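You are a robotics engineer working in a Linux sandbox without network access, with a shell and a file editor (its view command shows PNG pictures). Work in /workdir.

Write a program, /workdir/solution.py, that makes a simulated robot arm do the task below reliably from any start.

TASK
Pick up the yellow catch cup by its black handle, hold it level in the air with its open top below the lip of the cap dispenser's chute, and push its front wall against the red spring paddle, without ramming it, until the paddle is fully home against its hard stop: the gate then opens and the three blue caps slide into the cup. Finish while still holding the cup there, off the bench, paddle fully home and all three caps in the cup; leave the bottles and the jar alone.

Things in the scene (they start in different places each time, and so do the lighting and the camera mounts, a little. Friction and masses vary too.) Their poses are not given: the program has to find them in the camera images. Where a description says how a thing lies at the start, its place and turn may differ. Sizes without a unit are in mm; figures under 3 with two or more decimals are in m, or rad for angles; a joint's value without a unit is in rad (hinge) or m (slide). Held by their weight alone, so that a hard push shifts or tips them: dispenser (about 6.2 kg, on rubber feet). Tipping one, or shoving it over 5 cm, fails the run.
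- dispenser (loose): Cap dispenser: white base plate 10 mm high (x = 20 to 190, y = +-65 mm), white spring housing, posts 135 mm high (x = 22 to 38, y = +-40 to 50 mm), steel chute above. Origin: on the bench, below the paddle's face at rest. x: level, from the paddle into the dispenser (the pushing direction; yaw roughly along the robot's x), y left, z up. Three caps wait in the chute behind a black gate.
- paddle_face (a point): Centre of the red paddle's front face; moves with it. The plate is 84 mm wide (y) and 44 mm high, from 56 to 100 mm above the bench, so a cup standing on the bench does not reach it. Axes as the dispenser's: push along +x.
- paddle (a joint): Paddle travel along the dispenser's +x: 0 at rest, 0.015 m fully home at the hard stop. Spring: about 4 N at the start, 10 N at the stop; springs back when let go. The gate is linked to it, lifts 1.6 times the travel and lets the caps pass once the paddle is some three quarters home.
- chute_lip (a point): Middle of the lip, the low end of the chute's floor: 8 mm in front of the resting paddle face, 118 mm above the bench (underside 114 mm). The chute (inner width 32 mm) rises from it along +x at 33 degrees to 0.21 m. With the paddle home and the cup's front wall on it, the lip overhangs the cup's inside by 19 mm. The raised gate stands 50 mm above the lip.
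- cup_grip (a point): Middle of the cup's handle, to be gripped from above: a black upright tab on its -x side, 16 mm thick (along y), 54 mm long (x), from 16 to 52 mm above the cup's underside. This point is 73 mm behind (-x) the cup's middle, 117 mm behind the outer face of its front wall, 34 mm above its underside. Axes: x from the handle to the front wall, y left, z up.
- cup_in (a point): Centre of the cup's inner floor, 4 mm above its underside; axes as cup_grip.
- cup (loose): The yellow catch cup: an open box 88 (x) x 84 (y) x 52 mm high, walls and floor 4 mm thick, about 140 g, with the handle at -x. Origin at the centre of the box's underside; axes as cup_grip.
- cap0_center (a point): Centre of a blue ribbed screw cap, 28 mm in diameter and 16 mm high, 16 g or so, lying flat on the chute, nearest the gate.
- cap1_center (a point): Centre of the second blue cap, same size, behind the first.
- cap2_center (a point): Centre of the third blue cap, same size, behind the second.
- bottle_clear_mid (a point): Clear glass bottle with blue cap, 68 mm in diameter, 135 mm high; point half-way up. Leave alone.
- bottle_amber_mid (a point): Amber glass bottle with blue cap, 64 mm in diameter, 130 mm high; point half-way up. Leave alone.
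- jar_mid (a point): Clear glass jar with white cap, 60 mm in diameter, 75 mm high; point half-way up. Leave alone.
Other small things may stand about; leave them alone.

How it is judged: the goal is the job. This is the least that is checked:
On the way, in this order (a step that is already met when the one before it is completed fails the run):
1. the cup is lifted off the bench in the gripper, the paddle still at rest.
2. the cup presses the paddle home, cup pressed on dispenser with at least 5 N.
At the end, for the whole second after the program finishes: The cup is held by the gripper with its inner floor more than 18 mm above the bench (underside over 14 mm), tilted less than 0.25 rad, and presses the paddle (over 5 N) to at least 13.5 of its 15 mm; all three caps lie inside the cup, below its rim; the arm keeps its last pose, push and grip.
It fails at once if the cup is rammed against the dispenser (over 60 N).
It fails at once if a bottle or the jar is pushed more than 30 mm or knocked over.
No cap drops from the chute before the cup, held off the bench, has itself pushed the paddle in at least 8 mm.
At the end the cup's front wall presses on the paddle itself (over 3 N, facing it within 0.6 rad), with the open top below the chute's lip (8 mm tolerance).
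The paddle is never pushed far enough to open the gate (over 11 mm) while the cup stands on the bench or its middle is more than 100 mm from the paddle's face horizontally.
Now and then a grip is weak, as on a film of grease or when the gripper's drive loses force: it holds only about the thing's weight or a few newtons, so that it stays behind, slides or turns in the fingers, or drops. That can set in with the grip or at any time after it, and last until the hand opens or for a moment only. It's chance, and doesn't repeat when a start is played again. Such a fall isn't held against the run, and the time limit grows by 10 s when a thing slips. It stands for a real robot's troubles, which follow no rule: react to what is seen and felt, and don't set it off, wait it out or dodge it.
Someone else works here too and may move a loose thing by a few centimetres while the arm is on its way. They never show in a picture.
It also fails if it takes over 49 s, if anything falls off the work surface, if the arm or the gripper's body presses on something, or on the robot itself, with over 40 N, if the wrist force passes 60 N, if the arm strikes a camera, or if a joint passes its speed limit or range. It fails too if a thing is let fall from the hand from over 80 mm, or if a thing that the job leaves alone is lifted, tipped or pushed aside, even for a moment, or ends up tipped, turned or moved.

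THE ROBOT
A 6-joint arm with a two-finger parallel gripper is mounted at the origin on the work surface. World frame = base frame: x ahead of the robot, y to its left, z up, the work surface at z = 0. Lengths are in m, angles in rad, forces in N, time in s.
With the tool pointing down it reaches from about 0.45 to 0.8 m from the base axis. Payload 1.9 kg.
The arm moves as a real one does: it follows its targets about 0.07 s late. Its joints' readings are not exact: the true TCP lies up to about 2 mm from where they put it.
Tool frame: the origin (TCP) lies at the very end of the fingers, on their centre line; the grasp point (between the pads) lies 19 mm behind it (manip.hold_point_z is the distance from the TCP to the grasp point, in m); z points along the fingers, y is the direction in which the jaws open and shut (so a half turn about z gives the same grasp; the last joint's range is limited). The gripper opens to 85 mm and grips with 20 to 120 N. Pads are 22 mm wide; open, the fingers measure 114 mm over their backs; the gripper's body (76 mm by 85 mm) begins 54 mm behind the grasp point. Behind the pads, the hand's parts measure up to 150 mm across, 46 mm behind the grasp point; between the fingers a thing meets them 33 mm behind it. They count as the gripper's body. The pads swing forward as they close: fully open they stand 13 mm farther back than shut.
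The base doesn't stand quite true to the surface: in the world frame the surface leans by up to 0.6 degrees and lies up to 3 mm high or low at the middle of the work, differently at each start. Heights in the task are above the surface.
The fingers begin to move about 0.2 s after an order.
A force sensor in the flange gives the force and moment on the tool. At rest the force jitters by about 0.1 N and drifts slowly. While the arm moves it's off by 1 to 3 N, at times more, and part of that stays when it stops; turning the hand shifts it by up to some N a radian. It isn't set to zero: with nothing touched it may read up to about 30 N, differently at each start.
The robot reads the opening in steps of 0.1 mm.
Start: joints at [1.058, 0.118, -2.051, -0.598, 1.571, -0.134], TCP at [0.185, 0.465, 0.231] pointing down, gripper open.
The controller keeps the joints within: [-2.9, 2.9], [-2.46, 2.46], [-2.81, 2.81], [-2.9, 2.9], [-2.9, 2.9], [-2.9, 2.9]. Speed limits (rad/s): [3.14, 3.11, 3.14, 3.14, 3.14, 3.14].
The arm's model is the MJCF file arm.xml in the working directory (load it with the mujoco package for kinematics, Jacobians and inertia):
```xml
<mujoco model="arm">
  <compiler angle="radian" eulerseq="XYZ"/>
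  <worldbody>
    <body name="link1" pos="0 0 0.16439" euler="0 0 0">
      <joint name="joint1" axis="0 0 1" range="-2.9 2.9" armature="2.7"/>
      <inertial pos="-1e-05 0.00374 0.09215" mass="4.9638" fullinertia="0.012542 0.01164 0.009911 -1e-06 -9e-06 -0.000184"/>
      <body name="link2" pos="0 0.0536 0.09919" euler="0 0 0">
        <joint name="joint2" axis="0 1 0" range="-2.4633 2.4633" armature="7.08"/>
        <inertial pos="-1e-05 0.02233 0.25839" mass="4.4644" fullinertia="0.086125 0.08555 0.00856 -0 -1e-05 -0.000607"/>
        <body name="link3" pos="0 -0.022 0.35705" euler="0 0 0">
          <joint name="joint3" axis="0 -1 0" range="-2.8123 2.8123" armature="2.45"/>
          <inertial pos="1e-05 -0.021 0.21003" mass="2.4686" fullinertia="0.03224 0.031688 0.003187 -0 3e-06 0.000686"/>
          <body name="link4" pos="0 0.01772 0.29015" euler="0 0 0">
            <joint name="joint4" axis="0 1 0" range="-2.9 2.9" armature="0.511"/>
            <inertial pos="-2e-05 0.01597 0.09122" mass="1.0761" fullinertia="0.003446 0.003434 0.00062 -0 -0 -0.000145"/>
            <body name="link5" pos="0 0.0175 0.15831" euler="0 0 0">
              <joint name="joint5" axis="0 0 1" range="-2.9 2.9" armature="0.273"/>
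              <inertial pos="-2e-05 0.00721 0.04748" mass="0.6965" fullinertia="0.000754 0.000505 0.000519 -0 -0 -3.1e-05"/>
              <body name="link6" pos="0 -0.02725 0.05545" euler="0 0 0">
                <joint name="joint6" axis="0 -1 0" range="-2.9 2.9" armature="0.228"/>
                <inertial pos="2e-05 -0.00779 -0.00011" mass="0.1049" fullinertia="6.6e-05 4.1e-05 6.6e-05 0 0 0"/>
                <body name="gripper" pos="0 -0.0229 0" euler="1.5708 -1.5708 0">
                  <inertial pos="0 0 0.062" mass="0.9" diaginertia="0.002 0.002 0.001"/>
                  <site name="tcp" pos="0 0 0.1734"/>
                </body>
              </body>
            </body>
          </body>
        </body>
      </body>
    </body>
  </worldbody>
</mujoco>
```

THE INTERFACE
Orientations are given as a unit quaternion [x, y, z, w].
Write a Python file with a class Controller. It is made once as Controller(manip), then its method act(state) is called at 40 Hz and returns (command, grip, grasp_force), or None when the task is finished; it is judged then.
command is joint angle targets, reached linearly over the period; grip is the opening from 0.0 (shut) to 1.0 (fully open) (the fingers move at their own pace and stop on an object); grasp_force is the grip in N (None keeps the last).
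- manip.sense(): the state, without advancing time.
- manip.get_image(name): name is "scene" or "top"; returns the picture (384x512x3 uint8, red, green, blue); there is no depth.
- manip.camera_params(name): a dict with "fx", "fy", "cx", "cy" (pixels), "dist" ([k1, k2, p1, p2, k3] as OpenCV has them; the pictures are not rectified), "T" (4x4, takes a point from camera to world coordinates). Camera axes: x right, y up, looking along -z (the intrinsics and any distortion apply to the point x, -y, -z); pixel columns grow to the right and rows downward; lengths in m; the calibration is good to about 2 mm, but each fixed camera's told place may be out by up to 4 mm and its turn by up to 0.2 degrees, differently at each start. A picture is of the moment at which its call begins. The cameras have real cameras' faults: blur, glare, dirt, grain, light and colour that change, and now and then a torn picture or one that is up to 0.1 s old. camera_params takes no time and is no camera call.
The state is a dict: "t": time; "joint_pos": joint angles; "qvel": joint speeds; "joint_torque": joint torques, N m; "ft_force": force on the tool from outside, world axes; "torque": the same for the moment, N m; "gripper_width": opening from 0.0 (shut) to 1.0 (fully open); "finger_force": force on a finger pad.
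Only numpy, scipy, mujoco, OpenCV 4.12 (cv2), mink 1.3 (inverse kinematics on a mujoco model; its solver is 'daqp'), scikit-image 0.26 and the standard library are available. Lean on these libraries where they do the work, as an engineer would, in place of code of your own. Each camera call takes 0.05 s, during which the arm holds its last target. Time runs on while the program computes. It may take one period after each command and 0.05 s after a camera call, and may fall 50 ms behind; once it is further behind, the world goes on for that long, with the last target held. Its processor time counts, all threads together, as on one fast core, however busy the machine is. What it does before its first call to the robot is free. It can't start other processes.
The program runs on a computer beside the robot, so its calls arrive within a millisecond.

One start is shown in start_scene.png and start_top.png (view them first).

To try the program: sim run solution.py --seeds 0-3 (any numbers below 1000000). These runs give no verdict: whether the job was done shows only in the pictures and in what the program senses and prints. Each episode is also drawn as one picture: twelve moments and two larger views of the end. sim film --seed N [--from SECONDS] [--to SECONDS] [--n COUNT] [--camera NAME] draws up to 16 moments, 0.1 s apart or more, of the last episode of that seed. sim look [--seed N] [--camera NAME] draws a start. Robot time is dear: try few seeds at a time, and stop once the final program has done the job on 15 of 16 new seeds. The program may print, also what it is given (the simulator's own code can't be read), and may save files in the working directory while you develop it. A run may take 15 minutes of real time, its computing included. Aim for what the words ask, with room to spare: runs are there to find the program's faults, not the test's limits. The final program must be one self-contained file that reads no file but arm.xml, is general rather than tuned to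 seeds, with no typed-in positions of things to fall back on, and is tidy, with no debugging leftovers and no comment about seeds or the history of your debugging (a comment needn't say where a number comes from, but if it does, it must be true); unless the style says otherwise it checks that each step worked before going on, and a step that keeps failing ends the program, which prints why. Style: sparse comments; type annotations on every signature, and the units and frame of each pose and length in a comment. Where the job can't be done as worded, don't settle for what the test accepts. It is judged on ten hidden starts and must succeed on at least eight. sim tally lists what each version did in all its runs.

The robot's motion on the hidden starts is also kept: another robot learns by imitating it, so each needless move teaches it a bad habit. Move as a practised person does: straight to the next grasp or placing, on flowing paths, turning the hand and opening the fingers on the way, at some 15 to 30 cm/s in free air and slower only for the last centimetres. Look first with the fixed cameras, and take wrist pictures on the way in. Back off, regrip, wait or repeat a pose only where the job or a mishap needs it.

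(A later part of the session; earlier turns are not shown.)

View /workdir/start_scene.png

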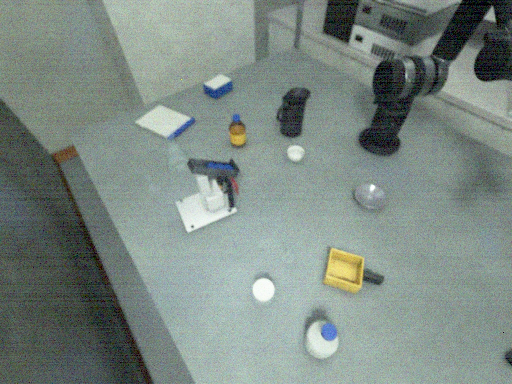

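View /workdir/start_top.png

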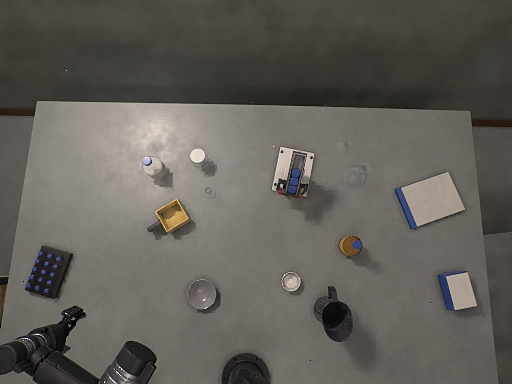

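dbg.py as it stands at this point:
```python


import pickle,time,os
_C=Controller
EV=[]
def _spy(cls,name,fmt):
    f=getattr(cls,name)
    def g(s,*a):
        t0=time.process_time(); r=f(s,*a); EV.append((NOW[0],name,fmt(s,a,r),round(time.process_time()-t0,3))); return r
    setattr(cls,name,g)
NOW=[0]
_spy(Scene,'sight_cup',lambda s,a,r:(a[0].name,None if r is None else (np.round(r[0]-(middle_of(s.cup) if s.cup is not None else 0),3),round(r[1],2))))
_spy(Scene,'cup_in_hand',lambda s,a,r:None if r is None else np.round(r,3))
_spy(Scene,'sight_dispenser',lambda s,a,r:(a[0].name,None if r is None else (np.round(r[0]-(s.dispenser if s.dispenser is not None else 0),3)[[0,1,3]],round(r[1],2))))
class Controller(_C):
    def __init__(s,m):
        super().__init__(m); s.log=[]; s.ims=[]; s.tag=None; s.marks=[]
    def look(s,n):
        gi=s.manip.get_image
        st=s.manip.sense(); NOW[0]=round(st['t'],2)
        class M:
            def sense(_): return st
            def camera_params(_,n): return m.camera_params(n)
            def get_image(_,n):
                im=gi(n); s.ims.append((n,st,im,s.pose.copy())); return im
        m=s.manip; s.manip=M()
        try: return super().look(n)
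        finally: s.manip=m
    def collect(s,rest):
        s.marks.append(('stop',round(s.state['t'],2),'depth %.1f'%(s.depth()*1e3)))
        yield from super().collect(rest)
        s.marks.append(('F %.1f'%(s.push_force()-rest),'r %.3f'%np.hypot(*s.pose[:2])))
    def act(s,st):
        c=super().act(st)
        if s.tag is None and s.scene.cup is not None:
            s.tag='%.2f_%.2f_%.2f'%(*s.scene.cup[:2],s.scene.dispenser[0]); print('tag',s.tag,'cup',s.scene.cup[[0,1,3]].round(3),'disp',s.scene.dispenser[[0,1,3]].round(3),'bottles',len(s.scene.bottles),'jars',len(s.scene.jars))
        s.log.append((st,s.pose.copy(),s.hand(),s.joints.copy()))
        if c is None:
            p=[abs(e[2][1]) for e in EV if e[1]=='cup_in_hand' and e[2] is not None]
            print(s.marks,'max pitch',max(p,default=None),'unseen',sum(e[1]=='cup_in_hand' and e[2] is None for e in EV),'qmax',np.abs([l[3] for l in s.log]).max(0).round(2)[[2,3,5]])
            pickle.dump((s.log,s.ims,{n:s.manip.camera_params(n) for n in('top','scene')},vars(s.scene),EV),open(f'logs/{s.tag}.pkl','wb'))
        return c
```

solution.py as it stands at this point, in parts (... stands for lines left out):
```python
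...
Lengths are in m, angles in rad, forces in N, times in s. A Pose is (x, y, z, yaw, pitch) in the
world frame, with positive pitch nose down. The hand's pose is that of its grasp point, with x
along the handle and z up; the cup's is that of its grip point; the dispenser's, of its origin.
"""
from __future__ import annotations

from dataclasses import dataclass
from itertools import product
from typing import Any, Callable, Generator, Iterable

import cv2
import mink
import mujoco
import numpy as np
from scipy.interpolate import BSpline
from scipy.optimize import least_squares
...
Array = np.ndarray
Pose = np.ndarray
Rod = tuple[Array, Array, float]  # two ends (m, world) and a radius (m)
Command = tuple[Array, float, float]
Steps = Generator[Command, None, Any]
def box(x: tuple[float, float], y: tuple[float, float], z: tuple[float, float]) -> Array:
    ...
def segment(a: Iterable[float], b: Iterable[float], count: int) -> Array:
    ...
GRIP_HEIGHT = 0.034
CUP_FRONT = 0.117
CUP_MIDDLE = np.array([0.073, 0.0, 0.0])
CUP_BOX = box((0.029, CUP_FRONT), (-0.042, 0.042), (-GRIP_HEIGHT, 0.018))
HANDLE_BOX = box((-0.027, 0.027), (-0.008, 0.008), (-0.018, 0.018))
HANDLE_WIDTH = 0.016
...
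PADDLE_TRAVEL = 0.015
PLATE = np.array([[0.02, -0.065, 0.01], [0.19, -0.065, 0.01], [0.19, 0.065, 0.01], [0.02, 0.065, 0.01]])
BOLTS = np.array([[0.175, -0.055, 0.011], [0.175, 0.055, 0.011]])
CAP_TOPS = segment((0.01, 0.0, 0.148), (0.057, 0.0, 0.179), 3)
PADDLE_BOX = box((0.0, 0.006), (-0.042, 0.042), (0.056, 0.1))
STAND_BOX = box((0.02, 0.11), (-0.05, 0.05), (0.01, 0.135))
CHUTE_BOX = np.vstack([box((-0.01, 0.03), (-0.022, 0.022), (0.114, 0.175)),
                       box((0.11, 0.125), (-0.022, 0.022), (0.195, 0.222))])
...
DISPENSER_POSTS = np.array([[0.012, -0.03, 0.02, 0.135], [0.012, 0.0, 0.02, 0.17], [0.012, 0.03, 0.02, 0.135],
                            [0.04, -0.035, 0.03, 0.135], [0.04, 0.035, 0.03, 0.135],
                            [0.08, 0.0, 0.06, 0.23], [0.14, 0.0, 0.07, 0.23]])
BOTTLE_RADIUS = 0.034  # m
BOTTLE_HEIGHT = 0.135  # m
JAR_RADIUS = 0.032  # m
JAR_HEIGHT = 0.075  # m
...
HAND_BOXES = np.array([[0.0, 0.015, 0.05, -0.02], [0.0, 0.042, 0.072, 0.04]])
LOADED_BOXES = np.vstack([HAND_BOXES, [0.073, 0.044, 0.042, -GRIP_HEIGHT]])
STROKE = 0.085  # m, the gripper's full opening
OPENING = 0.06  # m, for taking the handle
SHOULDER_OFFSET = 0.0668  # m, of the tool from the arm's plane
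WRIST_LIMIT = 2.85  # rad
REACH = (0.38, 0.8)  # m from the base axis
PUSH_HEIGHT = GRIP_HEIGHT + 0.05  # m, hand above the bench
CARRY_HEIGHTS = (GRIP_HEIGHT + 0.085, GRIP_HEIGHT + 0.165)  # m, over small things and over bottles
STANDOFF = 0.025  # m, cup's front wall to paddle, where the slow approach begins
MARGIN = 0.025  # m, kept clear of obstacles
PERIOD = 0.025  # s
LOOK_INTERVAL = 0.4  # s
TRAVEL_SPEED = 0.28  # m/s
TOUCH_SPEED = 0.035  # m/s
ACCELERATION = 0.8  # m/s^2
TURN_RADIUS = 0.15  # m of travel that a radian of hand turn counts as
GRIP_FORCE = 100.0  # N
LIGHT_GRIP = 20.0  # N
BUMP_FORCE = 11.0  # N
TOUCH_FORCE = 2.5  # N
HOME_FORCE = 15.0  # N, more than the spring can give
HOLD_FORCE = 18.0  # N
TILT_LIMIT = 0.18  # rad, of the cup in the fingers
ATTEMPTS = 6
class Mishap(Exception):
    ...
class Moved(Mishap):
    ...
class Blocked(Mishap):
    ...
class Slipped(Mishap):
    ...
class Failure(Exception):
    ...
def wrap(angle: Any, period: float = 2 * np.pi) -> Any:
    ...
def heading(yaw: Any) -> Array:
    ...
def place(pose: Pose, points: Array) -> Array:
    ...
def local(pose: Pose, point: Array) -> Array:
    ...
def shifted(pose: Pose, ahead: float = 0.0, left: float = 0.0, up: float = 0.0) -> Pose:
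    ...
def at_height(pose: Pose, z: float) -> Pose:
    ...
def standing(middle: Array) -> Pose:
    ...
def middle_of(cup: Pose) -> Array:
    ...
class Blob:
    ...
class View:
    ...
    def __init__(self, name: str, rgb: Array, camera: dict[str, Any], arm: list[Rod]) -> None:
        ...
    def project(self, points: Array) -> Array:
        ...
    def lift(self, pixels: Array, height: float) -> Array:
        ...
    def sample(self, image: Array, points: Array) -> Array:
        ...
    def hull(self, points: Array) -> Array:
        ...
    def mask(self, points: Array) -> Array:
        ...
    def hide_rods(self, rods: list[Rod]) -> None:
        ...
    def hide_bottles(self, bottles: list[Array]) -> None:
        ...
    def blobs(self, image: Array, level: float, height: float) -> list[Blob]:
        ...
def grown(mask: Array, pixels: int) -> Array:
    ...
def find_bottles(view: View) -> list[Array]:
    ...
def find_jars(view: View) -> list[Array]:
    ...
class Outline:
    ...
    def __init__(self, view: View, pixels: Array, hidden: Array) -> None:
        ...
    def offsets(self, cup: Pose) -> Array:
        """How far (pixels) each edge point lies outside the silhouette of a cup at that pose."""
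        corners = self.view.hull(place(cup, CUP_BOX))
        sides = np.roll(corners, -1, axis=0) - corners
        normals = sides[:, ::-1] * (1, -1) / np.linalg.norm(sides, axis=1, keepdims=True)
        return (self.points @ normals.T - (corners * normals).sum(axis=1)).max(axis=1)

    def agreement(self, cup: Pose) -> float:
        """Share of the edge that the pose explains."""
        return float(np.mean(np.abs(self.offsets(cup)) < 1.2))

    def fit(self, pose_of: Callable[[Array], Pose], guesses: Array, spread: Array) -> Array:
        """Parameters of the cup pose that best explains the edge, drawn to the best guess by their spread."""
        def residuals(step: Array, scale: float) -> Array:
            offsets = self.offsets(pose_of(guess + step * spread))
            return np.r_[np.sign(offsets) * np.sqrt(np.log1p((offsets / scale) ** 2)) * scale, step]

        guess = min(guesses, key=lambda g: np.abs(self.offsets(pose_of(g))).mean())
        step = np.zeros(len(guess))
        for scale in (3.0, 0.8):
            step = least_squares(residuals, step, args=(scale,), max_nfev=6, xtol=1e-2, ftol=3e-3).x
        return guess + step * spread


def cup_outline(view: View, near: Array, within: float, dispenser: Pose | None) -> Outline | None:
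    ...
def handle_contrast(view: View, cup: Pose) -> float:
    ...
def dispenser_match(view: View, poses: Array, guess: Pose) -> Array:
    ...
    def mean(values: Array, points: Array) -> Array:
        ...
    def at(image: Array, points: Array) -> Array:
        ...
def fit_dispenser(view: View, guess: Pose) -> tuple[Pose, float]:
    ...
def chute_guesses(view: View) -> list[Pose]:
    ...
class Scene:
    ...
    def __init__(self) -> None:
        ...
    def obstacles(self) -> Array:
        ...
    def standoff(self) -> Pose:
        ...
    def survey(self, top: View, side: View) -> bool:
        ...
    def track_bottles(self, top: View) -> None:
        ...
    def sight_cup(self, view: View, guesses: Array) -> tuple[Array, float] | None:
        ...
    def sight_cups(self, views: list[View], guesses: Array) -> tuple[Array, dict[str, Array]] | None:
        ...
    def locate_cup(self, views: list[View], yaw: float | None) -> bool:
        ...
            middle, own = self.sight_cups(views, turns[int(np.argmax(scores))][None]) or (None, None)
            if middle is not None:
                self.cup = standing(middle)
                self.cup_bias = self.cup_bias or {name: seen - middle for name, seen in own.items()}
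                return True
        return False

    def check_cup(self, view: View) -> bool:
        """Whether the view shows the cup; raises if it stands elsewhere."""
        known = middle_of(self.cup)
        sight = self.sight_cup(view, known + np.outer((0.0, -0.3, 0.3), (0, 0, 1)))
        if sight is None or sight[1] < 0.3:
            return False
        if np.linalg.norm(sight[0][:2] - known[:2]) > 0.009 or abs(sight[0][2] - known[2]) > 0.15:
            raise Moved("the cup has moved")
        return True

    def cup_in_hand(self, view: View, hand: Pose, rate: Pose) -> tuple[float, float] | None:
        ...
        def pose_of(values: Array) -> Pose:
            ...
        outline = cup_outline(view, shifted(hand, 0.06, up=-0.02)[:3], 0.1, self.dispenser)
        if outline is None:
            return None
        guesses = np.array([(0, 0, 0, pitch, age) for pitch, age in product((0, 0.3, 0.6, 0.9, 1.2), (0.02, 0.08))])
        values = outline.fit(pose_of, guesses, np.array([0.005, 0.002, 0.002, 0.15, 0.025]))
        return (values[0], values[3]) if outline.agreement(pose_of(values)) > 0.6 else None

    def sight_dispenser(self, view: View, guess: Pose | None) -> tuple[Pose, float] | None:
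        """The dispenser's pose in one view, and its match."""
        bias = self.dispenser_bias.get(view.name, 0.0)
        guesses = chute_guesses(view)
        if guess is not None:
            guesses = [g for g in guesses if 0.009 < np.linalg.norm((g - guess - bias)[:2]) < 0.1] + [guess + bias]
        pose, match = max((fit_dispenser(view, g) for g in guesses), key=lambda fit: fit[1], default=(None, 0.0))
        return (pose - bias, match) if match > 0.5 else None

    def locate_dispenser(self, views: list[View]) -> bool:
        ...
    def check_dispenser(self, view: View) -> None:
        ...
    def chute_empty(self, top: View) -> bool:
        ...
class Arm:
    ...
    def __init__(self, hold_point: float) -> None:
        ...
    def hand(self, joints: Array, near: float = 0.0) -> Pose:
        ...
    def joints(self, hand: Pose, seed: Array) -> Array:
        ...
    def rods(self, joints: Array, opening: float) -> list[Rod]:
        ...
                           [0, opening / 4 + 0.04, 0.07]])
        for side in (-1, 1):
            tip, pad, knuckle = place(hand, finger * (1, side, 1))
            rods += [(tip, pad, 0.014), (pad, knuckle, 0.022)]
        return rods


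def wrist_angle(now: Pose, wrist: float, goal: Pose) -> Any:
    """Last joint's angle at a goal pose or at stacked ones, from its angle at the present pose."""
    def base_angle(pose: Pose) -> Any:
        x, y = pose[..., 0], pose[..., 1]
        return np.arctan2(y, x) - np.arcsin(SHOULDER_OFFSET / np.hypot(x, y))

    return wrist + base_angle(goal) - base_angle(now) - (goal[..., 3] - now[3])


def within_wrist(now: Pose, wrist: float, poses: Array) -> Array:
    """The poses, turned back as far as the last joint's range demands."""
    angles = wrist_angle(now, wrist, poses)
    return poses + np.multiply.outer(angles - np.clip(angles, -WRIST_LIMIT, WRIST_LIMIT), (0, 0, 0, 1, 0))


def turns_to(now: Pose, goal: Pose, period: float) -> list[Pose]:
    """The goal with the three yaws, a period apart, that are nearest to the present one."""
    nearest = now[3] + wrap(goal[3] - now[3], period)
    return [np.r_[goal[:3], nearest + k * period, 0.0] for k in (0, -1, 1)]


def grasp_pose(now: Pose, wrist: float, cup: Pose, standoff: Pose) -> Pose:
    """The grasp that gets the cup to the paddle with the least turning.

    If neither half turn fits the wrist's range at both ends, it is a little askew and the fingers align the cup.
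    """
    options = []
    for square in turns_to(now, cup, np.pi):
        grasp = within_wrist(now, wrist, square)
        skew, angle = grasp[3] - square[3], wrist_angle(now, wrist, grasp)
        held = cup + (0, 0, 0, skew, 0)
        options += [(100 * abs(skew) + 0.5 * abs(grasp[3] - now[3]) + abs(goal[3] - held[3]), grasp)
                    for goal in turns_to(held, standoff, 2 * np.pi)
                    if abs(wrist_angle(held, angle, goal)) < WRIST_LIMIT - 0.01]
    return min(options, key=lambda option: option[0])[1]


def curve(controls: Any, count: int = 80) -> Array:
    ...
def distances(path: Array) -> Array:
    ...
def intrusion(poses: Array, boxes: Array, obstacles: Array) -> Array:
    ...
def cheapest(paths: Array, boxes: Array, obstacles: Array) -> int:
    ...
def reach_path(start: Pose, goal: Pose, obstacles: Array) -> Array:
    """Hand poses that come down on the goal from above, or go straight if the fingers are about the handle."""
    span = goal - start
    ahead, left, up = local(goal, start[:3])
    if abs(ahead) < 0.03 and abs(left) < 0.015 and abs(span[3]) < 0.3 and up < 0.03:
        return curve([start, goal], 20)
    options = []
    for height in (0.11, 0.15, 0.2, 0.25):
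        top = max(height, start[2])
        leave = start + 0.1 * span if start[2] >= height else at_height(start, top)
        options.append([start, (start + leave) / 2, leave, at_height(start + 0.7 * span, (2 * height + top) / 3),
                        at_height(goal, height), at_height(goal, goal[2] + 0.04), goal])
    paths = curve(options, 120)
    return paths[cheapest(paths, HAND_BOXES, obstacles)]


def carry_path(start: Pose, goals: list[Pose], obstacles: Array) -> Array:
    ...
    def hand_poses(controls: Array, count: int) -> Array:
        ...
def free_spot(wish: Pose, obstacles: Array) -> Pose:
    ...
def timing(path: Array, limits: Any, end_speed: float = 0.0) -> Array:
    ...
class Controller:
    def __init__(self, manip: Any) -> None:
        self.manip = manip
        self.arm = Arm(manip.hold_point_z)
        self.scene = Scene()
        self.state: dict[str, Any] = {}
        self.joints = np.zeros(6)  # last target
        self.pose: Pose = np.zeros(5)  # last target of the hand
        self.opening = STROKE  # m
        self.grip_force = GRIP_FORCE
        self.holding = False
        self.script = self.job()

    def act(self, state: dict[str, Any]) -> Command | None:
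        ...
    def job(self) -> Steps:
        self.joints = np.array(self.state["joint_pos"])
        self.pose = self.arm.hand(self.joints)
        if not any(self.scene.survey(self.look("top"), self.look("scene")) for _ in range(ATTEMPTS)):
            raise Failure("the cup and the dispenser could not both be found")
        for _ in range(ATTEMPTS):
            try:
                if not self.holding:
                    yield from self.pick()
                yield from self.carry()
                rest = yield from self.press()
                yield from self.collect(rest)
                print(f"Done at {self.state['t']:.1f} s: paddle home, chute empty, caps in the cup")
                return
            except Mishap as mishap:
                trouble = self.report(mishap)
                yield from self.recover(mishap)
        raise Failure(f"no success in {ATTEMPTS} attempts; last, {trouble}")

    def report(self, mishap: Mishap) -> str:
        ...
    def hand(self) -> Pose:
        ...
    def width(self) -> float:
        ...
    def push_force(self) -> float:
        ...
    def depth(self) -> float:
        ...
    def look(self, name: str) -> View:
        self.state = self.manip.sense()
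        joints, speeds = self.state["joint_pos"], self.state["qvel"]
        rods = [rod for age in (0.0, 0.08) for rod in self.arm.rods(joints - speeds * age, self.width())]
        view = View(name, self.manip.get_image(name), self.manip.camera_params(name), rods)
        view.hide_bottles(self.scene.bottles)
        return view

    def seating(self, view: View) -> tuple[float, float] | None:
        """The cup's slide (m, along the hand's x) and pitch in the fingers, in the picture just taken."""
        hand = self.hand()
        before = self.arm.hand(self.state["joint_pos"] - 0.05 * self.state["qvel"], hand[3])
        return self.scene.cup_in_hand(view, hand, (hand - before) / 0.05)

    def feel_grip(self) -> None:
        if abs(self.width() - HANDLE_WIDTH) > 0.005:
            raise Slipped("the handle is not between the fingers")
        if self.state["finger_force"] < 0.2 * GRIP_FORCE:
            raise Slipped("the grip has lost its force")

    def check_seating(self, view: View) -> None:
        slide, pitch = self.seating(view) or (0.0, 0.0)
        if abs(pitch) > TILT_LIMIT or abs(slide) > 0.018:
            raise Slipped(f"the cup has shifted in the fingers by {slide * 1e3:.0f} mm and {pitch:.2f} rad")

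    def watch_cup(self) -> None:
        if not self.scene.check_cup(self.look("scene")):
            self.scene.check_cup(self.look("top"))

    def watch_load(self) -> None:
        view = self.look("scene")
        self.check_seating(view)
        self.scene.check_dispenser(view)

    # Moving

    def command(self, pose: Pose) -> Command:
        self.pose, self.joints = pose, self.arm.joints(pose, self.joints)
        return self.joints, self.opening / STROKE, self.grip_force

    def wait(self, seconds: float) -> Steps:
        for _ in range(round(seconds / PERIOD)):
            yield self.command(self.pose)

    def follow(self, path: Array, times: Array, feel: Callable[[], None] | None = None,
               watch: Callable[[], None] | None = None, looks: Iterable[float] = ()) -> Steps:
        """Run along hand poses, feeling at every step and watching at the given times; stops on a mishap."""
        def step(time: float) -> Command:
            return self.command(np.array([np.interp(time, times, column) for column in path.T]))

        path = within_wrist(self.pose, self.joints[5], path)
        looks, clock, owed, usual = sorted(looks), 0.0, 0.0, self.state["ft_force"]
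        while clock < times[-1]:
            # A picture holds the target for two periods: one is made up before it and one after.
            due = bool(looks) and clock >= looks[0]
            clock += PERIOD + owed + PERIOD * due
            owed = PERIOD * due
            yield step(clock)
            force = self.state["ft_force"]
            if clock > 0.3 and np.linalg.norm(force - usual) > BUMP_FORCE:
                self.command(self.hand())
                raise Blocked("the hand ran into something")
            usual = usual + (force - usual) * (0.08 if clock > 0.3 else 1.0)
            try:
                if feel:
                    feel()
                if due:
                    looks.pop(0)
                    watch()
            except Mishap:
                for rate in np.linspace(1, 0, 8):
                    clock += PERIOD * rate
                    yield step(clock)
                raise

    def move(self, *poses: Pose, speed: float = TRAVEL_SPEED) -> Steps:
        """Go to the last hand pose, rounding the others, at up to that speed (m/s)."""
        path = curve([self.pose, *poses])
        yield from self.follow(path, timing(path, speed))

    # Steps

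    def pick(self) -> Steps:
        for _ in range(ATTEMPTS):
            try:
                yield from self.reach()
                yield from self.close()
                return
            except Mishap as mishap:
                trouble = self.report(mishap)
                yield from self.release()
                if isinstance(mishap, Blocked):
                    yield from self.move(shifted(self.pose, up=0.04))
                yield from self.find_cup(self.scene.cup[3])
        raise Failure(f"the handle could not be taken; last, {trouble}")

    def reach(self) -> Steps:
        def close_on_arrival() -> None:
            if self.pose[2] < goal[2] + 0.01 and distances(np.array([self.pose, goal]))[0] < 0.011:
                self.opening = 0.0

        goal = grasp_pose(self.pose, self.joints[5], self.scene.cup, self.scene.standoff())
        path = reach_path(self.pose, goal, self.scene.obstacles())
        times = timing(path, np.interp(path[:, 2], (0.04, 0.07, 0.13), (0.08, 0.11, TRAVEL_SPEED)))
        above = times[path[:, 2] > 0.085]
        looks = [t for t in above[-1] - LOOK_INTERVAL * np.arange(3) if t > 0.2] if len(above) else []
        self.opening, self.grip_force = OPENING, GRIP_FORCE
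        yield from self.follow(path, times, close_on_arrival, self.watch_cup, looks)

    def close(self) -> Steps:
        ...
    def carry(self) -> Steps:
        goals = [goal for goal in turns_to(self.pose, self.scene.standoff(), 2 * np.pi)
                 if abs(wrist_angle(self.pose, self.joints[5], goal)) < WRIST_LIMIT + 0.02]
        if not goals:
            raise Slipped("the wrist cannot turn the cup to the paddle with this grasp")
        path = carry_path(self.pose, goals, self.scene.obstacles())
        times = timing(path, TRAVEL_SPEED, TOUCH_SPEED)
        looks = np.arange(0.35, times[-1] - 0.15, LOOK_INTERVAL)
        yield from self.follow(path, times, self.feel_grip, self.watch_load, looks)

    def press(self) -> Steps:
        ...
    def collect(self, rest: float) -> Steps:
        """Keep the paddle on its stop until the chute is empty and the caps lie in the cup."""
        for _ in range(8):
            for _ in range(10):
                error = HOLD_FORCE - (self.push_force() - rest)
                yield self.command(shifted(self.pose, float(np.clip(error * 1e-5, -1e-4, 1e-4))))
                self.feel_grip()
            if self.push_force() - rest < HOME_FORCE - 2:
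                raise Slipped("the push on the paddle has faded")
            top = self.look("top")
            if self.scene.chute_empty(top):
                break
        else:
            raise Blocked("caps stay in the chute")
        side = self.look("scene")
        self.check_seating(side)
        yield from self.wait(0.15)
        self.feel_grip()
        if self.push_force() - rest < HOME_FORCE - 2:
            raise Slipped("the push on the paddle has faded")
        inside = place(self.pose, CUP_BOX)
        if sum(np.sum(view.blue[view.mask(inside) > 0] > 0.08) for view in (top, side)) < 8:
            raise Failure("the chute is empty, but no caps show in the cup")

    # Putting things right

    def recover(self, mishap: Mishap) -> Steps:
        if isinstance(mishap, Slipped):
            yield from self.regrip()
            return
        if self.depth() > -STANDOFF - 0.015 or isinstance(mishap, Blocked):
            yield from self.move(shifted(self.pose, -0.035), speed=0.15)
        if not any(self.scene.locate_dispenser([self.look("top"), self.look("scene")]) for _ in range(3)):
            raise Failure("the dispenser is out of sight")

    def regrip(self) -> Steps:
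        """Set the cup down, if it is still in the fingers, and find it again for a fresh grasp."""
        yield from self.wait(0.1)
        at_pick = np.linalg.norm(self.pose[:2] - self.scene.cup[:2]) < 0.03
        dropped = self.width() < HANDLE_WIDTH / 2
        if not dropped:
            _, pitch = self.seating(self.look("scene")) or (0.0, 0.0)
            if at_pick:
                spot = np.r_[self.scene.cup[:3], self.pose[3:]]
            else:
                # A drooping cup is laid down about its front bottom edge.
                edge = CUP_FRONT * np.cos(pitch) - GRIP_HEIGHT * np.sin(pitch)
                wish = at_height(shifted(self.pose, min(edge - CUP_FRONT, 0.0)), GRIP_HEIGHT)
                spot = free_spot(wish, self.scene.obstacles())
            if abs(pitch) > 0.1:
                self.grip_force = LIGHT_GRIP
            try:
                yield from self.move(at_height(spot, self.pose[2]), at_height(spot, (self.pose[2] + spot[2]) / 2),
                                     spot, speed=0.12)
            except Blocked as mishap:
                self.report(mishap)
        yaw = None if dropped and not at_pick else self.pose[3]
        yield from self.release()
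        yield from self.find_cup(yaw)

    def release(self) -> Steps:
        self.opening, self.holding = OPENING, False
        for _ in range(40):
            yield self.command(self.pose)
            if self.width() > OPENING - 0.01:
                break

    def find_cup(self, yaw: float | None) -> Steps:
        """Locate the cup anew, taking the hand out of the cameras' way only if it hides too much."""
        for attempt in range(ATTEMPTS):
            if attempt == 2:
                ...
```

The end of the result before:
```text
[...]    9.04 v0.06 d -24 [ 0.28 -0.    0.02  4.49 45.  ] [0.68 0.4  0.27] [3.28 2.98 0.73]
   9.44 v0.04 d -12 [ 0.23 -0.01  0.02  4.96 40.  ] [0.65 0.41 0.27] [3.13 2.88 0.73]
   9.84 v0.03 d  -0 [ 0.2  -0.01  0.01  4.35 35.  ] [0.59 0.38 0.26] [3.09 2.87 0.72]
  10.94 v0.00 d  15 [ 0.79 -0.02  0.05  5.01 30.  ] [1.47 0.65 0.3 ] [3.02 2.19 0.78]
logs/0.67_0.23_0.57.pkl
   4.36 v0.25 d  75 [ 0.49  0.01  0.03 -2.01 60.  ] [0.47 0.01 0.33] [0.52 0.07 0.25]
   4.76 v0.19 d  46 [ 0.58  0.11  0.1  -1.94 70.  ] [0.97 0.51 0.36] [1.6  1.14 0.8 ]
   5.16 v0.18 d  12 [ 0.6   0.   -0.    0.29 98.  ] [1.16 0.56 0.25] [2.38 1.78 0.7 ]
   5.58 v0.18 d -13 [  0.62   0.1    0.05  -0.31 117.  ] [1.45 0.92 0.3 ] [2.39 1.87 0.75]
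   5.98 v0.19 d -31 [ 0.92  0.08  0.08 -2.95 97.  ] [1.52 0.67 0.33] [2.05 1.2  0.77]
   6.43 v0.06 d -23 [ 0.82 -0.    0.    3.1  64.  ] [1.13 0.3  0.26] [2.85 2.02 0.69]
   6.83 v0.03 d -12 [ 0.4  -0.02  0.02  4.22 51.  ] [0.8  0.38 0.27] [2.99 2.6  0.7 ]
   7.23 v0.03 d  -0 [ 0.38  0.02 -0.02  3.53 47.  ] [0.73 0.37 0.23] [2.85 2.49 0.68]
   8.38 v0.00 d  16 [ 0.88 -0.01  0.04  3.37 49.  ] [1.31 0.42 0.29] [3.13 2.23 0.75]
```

```bash
cd /workdir; cat > ed.py <<'E'
s=open('solution.py').read()
def rep(a,b):
    global s
    assert s.count(a)==1,(s.count(a),a)
    s=s.replace(a,b)
def between(a,b,new):
    global s
    i=s.index(a); j=s.index(b,i) if b else len(s); s=s[:i]+new+s[j:]
E
cat > e1.py <<'E'
exec(open('ed.py').read())
rep('''    def agreement(self, cup: Pose) -> float:''','''    def misfit(self, cup: Pose) -> float:
        """Mean distance (pixels) between the edge and the silhouette."""
        return float(np.minimum(np.abs(self.offsets(cup)), 6.0).mean())

    def agreement(self, cup: Pose) -> float:''')
rep("key=lambda g: np.abs(self.offsets(pose_of(g))).mean())","key=lambda g: self.misfit(pose_of(g)))")
between("    def check_cup(","    def sight_dispenser(",'''    def track_cup(self, view: View) -> bool:
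        """Whether the view shows the cup; if it stands elsewhere, notes the new place and raises."""
        known = middle_of(self.cup)
        sight = self.sight_cup(view, known + np.outer((0.0, -0.3, 0.3), (0, 0, 1)))
        if sight is None or sight[1] < 0.3:
            return False
        if np.linalg.norm(sight[0][:2] - known[:2]) > 0.009 or abs(sight[0][2] - known[2]) > 0.15:
            self.cup = standing(sight[0])
            raise Moved("the cup has moved")
        return True

    def droop(self, view: View, hand: Pose, rate: Pose) -> float:
        """The held cup's pitch, or zero unless that explains its outline clearly better than a level cup."""
        def pose_of(values: Array) -> Pose:
            ahead, left, up, age, pitch = values
            return shifted(hand + bias - rate * age, ahead, left, up) + (0, 0, 0, 0, pitch)

        def fit(pitches: Iterable[float], freedom: float) -> Pose:
            guesses = np.array([(0, 0, 0, age, pitch) for age, pitch in product((0.01, 0.08), pitches)])
            return pose_of(outline.fit(pose_of, guesses, np.array([0.004, 0.002, 0.0015, 0.02, freedom])))

        bias = np.r_[self.cup_bias.get(view.name, np.zeros(3))[:2], 0.0, 0.0, 0.0]
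        outline = cup_outline(view, shifted(hand, 0.06, up=-0.02)[:3], 0.1, self.dispenser)
        if outline is None:
            return 0.0
        speed = np.linalg.norm(middle_of(hand + rate * 0.01)[:2] - middle_of(hand)[:2]) / 0.01 + abs(rate[2])
        doubt = 0.25 + 2.0 * speed  # pixels; blur grows with speed
        level = outline.misfit(fit((0.0,), 1e-4))
        if level < doubt + 0.2:
            return 0.0
        tilted = fit((0.0, 0.3, 0.6, 0.9, 1.2), 0.2)
        return float(tilted[4]) if outline.misfit(tilted) < min(level - doubt, 2.0) else 0.0

''')
between("def wrist_angle(","def turns_to(",'''def wrist_turn(hand: Pose) -> Any:
    """The last joint's angle, up to half turns, at a hand pose or at stacked ones."""
    x, y = hand[..., 0], hand[..., 1]
    return np.arctan2(y, x) - np.arcsin(SHOULDER_OFFSET / np.hypot(x, y)) - hand[..., 3]


def wrist_angle(now: Pose, wrist: float, goal: Pose) -> Any:
    """The last joint's angle at a goal pose or at stacked ones, from its rough angle at the present pose."""
    return wrist + wrap(wrist_turn(now) - wrist, np.pi) + wrist_turn(goal) - wrist_turn(now)


def within_wrist(now: Pose, wrist: float, poses: Array) -> Array:
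    """The poses, turned back as far as the last joint's range demands."""
    angles = wrist_angle(now, wrist, poses)
    return poses + np.multiply.outer(angles - np.clip(angles, -WRIST_LIMIT, WRIST_LIMIT), (0, 0, 0, 1, 0))


''')
between("    options = []\n    for height in (0.11,","    paths = curve(options, 120)",'''    options = []
    lowest = 0.08 + min(0.03, np.hypot(ahead, left) / 4)  # m; the fingertips pass over the cup's rim
    for height in (lowest, 0.15, 0.2, 0.25):
        top = max(height, start[2])
        leave = start + 0.1 * span if start[2] > height - 0.01 else at_height(start, top)
        options.append([start, (start + leave) / 2, leave, at_height(start + 0.7 * span, (2 * height + top) / 3),
                        at_height(goal, height), at_height(goal, goal[2] + 0.035), goal])
''')
rep("self.pose: Pose = np.zeros(5)  # last target of the hand\n","""self.pose: Pose = np.zeros(5)  # where the hand is sent
        self.coast: list[Pose] = []  # offsets from it, step by step, while a broken-off move dies away
""")
between("    def seating(","    def feel_grip(",'''    def droop(self, view: View) -> float:
        """The cup's pitch in the fingers, in the picture just taken."""
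        hand = self.hand()
        before = self.arm.hand(self.state["joint_pos"] - 0.05 * self.state["qvel"], hand[3])
        return self.scene.droop(view, hand, (hand - before) / 0.05)

''')
rep("for age in (0.0, 0.08) for rod","for age in (0.0, 0.06) for rod")
rep('self.state["finger_force"] < 0.2 * GRIP_FORCE','self.state["finger_force"] < 0.25 * GRIP_FORCE')
between("    def check_seating(","    def watch_load(",'''    def check_level(self, view: View) -> None:
        if (pitch := self.droop(view)) > TILT_LIMIT:
            raise Slipped(f"the cup has turned in the fingers by {pitch:.2f} rad")

    def watch_cup(self) -> None:
        if not self.scene.track_cup(self.look("scene")):
            self.scene.track_cup(self.look("top"))

''')
s=s.replace("self.check_seating(","self.check_level(").replace("self.scene.check_cup(","self.scene.track_cup(")
between("    def command(","    # Steps",'''    def command(self, pose: Pose) -> Command:
        self.pose = pose
        self.joints = self.arm.joints(pose + self.coast.pop(0) if self.coast else pose, self.joints)
        return self.joints, self.opening / STROKE, self.grip_force

    def wait(self, seconds: float) -> Steps:
        for _ in range(round(seconds / PERIOD)):
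            yield self.command(self.pose)

    def follow(self, path: Array, times: Array, feel: Callable[[], None] | None = None,
               watch: Callable[[], None] | None = None, looks: Iterable[float] = (), grace: float = 0.3) -> Steps:
        """Run along hand poses, feeling at every step and watching at the given times.

        A bump after the grace time stops the hand at once. On another mishap it coasts out along the
        path, under whatever move comes next.
        """
        def pose_at(time: float) -> Pose:
            return np.array([np.interp(time, times, column) for column in path.T])

        path = within_wrist(self.pose, self.joints[5], path)
        looks, clock, owed, usual = sorted(looks), 0.0, 0.0, self.state["ft_force"]
        while clock < times[-1]:
            # A picture holds the target for two periods: one is made up before it and one after.
            due = bool(looks) and clock >= looks[0]
            clock += PERIOD + owed + PERIOD * due
            owed = PERIOD * due
            yield self.command(pose_at(clock))
            force = self.state["ft_force"]
            if clock > grace and np.linalg.norm(force - usual) > BUMP_FORCE:
                self.pose, self.coast = self.hand(), []
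                raise Blocked("the hand ran into something")
            usual = usual + (force - usual) * (0.05 if clock > grace else 1.0)
            try:
                if feel:
                    feel()
                if due:
                    looks.pop(0)
                    watch()
            except Mishap:
                poses = [pose_at(time) for time in clock + np.cumsum(np.linspace(PERIOD, 0, 10))]
                self.coast = [pose - poses[-1] + earlier
                              for pose, earlier in zip_longest(poses, self.coast, fillvalue=0.0)]
                self.pose = poses[-1]
                raise

    def move(self, *poses: Pose, speed: float = TRAVEL_SPEED) -> Steps:
        """Go to the last hand pose, rounding the others, at up to that speed (m/s)."""
        path = curve([self.pose, *poses])
        yield from self.follow(path, timing(path, speed))

''')
rep("from itertools import product","from itertools import product, zip_longest")
rep('''                trouble = self.report(mishap)
                yield from self.release()
''','''                trouble = self.report(mishap)
                if isinstance(mishap, Moved) and self.opening == OPENING:
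                    continue
                yield from self.release()
''')
rep('''        above = times[path[:, 2] > 0.085]
        looks = [t for t in above[-1] - LOOK_INTERVAL * np.arange(3) if t > 0.2] if len(above) else []
''','''        last = times[path[:, 2] > 0.105].max(initial=0.0)
        looks = [time for time in last - LOOK_INTERVAL * np.arange(3) if time > 0.3]
''')
rep("np.arange(0.35, times[-1]","np.arange(0.4, times[-1]")
between("    def recover(","    def release(",'''    def recover(self, mishap: Mishap) -> Steps:
        yield from self.wait(PERIOD * len(self.coast))
        gap = -self.depth()
        if gap < STANDOFF + 0.01 and abs(local(self.scene.dispenser, self.pose[:3])[1]) < 0.03:
            yield from self.move(shifted(self.pose, gap - STANDOFF - 0.015), speed=0.15)
        elif isinstance(mishap, Blocked):
            yield from self.move(shifted(self.pose, -0.02, up=0.02), speed=0.15)
        if isinstance(mishap, Slipped):
            yield from self.regrip()
        elif not any(self.scene.locate_dispenser([self.look("top"), self.look("scene")]) for _ in range(3)):
            raise Failure("the dispenser is out of sight")

    def regrip(self) -> Steps:
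        """Set the cup down, if it is still in the fingers, and find it again for a fresh grasp."""
        at_pick = np.linalg.norm(self.pose[:2] - self.scene.cup[:2]) < 0.03
        dropped = self.width() < HANDLE_WIDTH / 2
        if not dropped:
            yield from self.put_down(at_pick)
        yaw = None if dropped and not at_pick else self.pose[3]
        yield from self.release()
        yield from self.find_cup(yaw)

    def put_down(self, at_pick: bool) -> Steps:
        """Lower the cup in a light grip, which lets the bench turn it level again."""
        self.grip_force = LIGHT_GRIP
        if at_pick:
            spot = np.r_[self.scene.cup[:3], self.pose[3:]]
        else:
            # A drooping cup is laid down about its front bottom edge.
            pitch = self.droop(self.look("scene"))
            edge = CUP_FRONT * np.cos(pitch) - GRIP_HEIGHT * np.sin(pitch)
            spot = free_spot(at_height(shifted(self.pose, edge - CUP_FRONT), GRIP_HEIGHT), self.scene.obstacles())
        above = at_height(spot, 0.7 * self.pose[2] + 0.3 * spot[2])
        path = curve([self.pose, (self.pose + above) / 2, above, spot])
        try:
            yield from self.follow(path, timing(path, np.interp(path[:, 2], (0.05, 0.08), (0.04, 0.12))), grace=0.0)
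        except Blocked:
            return  # the bench has taken the cup

''')
open('solution.py','w').write(s)
d=open('dbg.py').read()
d=d.replace("_spy(Scene,'cup_in_hand',lambda s,a,r:None if r is None else np.round(r,3))","_spy(Scene,'droop',lambda s,a,r:round(r,2))")
d=d.replace("p=[abs(e[2][1]) for e in EV if e[1]=='cup_in_hand' and e[2] is not None]","p=[e[2] for e in EV if e[1]=='droop' and e[2]]")
d=d.replace("'max pitch',max(p,default=None),'unseen',sum(e[1]=='cup_in_hand' and e[2] is None for e in EV),","'droops',p,'ffmin',min([l[0]['finger_force'] for l in s.log if l[2][2]>.05 and l[0]['gripper_width']<.25],default=0),")
open('dbg.py','w').write(d)
E
python e1.py; cat solution.py dbg.py > dev.py; sim run dev.py --seeds 2,3,8,9,12,13,14,15 2>&1 | cut -c1-220
```

```text
seed 2: ran (8.75 s, 0.07 s of it while the program computed)
  peaks (forces smoothed over 0.04 s; joint_speed as a share of its limit): {'wrist_N': 17.04, 'joint_speed': 0.25}; upsets: ['cup was moved 19 mm at 1.6 s']
  printed:
    tag 0.52_0.23_0.62 cup [0.522 0.229 0.401] disp [ 0.621 -0.097 -0.366] bottles 2 jars 3
    At 1.9 s: the cup has moved
    Done at 7.5 s: paddle home, chute empty, caps in the cup
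    [('stop', 6.95, 'depth 17.5'), ('F 17.1', 'r 0.534')] droops [] ffmin 97.40617632865906 qmax [2.34 1.29 0.16]
seed 3: ran (9.08 s, 0.08 s of it while the program computed)
  peaks (forces smoothed over 0.04 s; joint_speed as a share of its limit): {'wrist_N': 18.02, 'joint_speed': 0.32}; upsets: ['cup was moved 25 mm at 1.4 s']
  printed:
    tag 0.60_0.09_0.65 cup [0.597 0.088 1.843] disp [ 0.647 -0.148  0.321] bottles 2 jars 1
    At 1.6 s: the cup has moved
    Done at 7.8 s: paddle home, chute empty, caps in the cup
    [('stop', 7.28, 'depth 13.9'), ('F 16.6', 'r 0.580')] droops [] ffmin 97.33014464378357 qmax [2.26 1.17 1.77]
seed 8: ran (8.1 s, 0.07 s of it while the program computed)
  peaks (forces smoothed over 0.04 s; joint_speed as a share of its limit): {'wrist_N': 18.96, 'joint_speed': 0.33}; upsets: ['cup was moved 16 mm at 1.0 s']
  printed:
    tag 0.39_0.27_0.62 cup [0.393 0.273 1.55 ] disp [0.622 0.012 0.058] bottles 2 jars 2
    At 1.1 s: the cup has moved
    Done at 6.8 s: paddle home, chute empty, caps in the cup
    [('stop', 6.3, 'depth 15.6'), ('F 15.9', 'r 0.524')] droops [] ffmin 29.84004110097885 qmax [2.43 1.45 1.07]
seed 9: ran (9.06 s, 0.08 s of it while the program computed)
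  peaks (forces smoothed over 0.04 s; joint_speed as a share of its limit): {'wrist_N': 16.61, 'joint_speed': 0.55}; upsets: ['cup was moved 22 mm at 1.9 s']
  printed:
    tag 0.44_0.20_0.59 cup [0.436 0.202 5.406] disp [ 0.587 -0.138  0.206] bottles 2 jars 2
    At 2.1 s: the cup has moved
    Done at 7.8 s: paddle home, chute empty, caps in the cup
    [('stop', 7.26, 'depth 14.5'), ('F 16.2', 'r 0.514')] droops [] ffmin 96.35242938995361 qmax [2.52 1.56 1.19]
seed 12: ran (8.3 s, 0.07 s of it while the program computed)
  peaks (forces smoothed over 0.04 s; joint_speed as a share of its limit): {'wrist_N': 17.71, 'joint_speed': 0.4}
  printed:
    tag 0.37_0.21_0.57 cup [0.372 0.209 5.998] disp [ 0.572 -0.145 -0.135] bottles 2 jars 2
    Done at 7.0 s: paddle home, chute empty, caps in the cup
    [('stop', 6.5, 'depth 16.0'), ('F 15.9', 'r 0.492')] droops [] ffmin 97.1968424320221 qmax [2.6  1.69 0.64]
seed 13: ran (9.02 s, 0.07 s of it while the program computed)
  peaks (forces smoothed over 0.04 s; joint_speed as a share of its limit): {'wrist_N': 17.82, 'joint_speed': 0.31}; upsets: ['cup was moved 32 mm at 1.6 s']
  printed:
    tag 0.58_0.25_0.64 cup [ 0.582  0.253 -0.114] disp [ 0.638 -0.125  0.142] bottles 2 jars 4
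    At 1.8 s: the cup has moved
    Done at 7.7 s: paddle home, chute empty, caps in the cup
    [('stop', 7.22, 'depth 16.5'), ('F 16.5', 'r 0.558')] droops [] ffmin 97.35375881195068 qmax [2.33 1.23 0.56]
seed 14: ran (10.72 s, 0.09 s of it while the program computed)
  peaks (forces smoothed over 0.04 s; joint_speed as a share of its limit): {'wrist_N': 17.89, 'joint_speed': 0.58}
  printed:
    tag 0.65_0.27_0.58 cup [0.645 0.273 4.245] disp [ 0.583 -0.234  0.296] bottles 2 jars 3
    Done at 9.4 s: paddle home, chute empty, caps in the cup
    [('stop', 8.92, 'depth 12.6'), ('F 17.6', 'r 0.553')] droops [] ffmin 96.33548498153687 qmax [2.49 1.26 2.34]
seed 15: ran (8.72 s, 0.07 s of it while the program computed)
  peaks (forces smoothed over 0.04 s; joint_speed as a share of its limit): {'wrist_N': 19.46, 'joint_speed': 0.68}
  printed:
    tag 0.47_0.07_0.63 cup [0.466 0.065 5.149] disp [ 0.631 -0.121 -0.029] bottles 2 jars 2
    Done at 7.4 s: paddle home, chute empty, caps in the cup
    [('stop', 6.92, 'depth 16.0'), ('F 18.2', 'r 0.546')] droops [] ffmin 97.34534025192261 qmax [2.46 1.53 1.13]
seed 2 drawn, picture: /workdir/pics/film_32_2.png
seed 3 drawn, picture: /workdir/pics/film_32_3.png
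seed 8 drawn, picture: /workdir/pics/film_32_8.png
seed 9 drawn, picture: /workdir/pics/film_32_9.png
seed 12 drawn, picture: /workdir/pics/film_32_12.png
seed 13 drawn, picture: /workdir/pics/film_32_13.png
seed 14 drawn, picture: /workdir/pics/film_32_14.png
seed 15 drawn, picture: /workdir/pics/film_32_15.png
8 run
```

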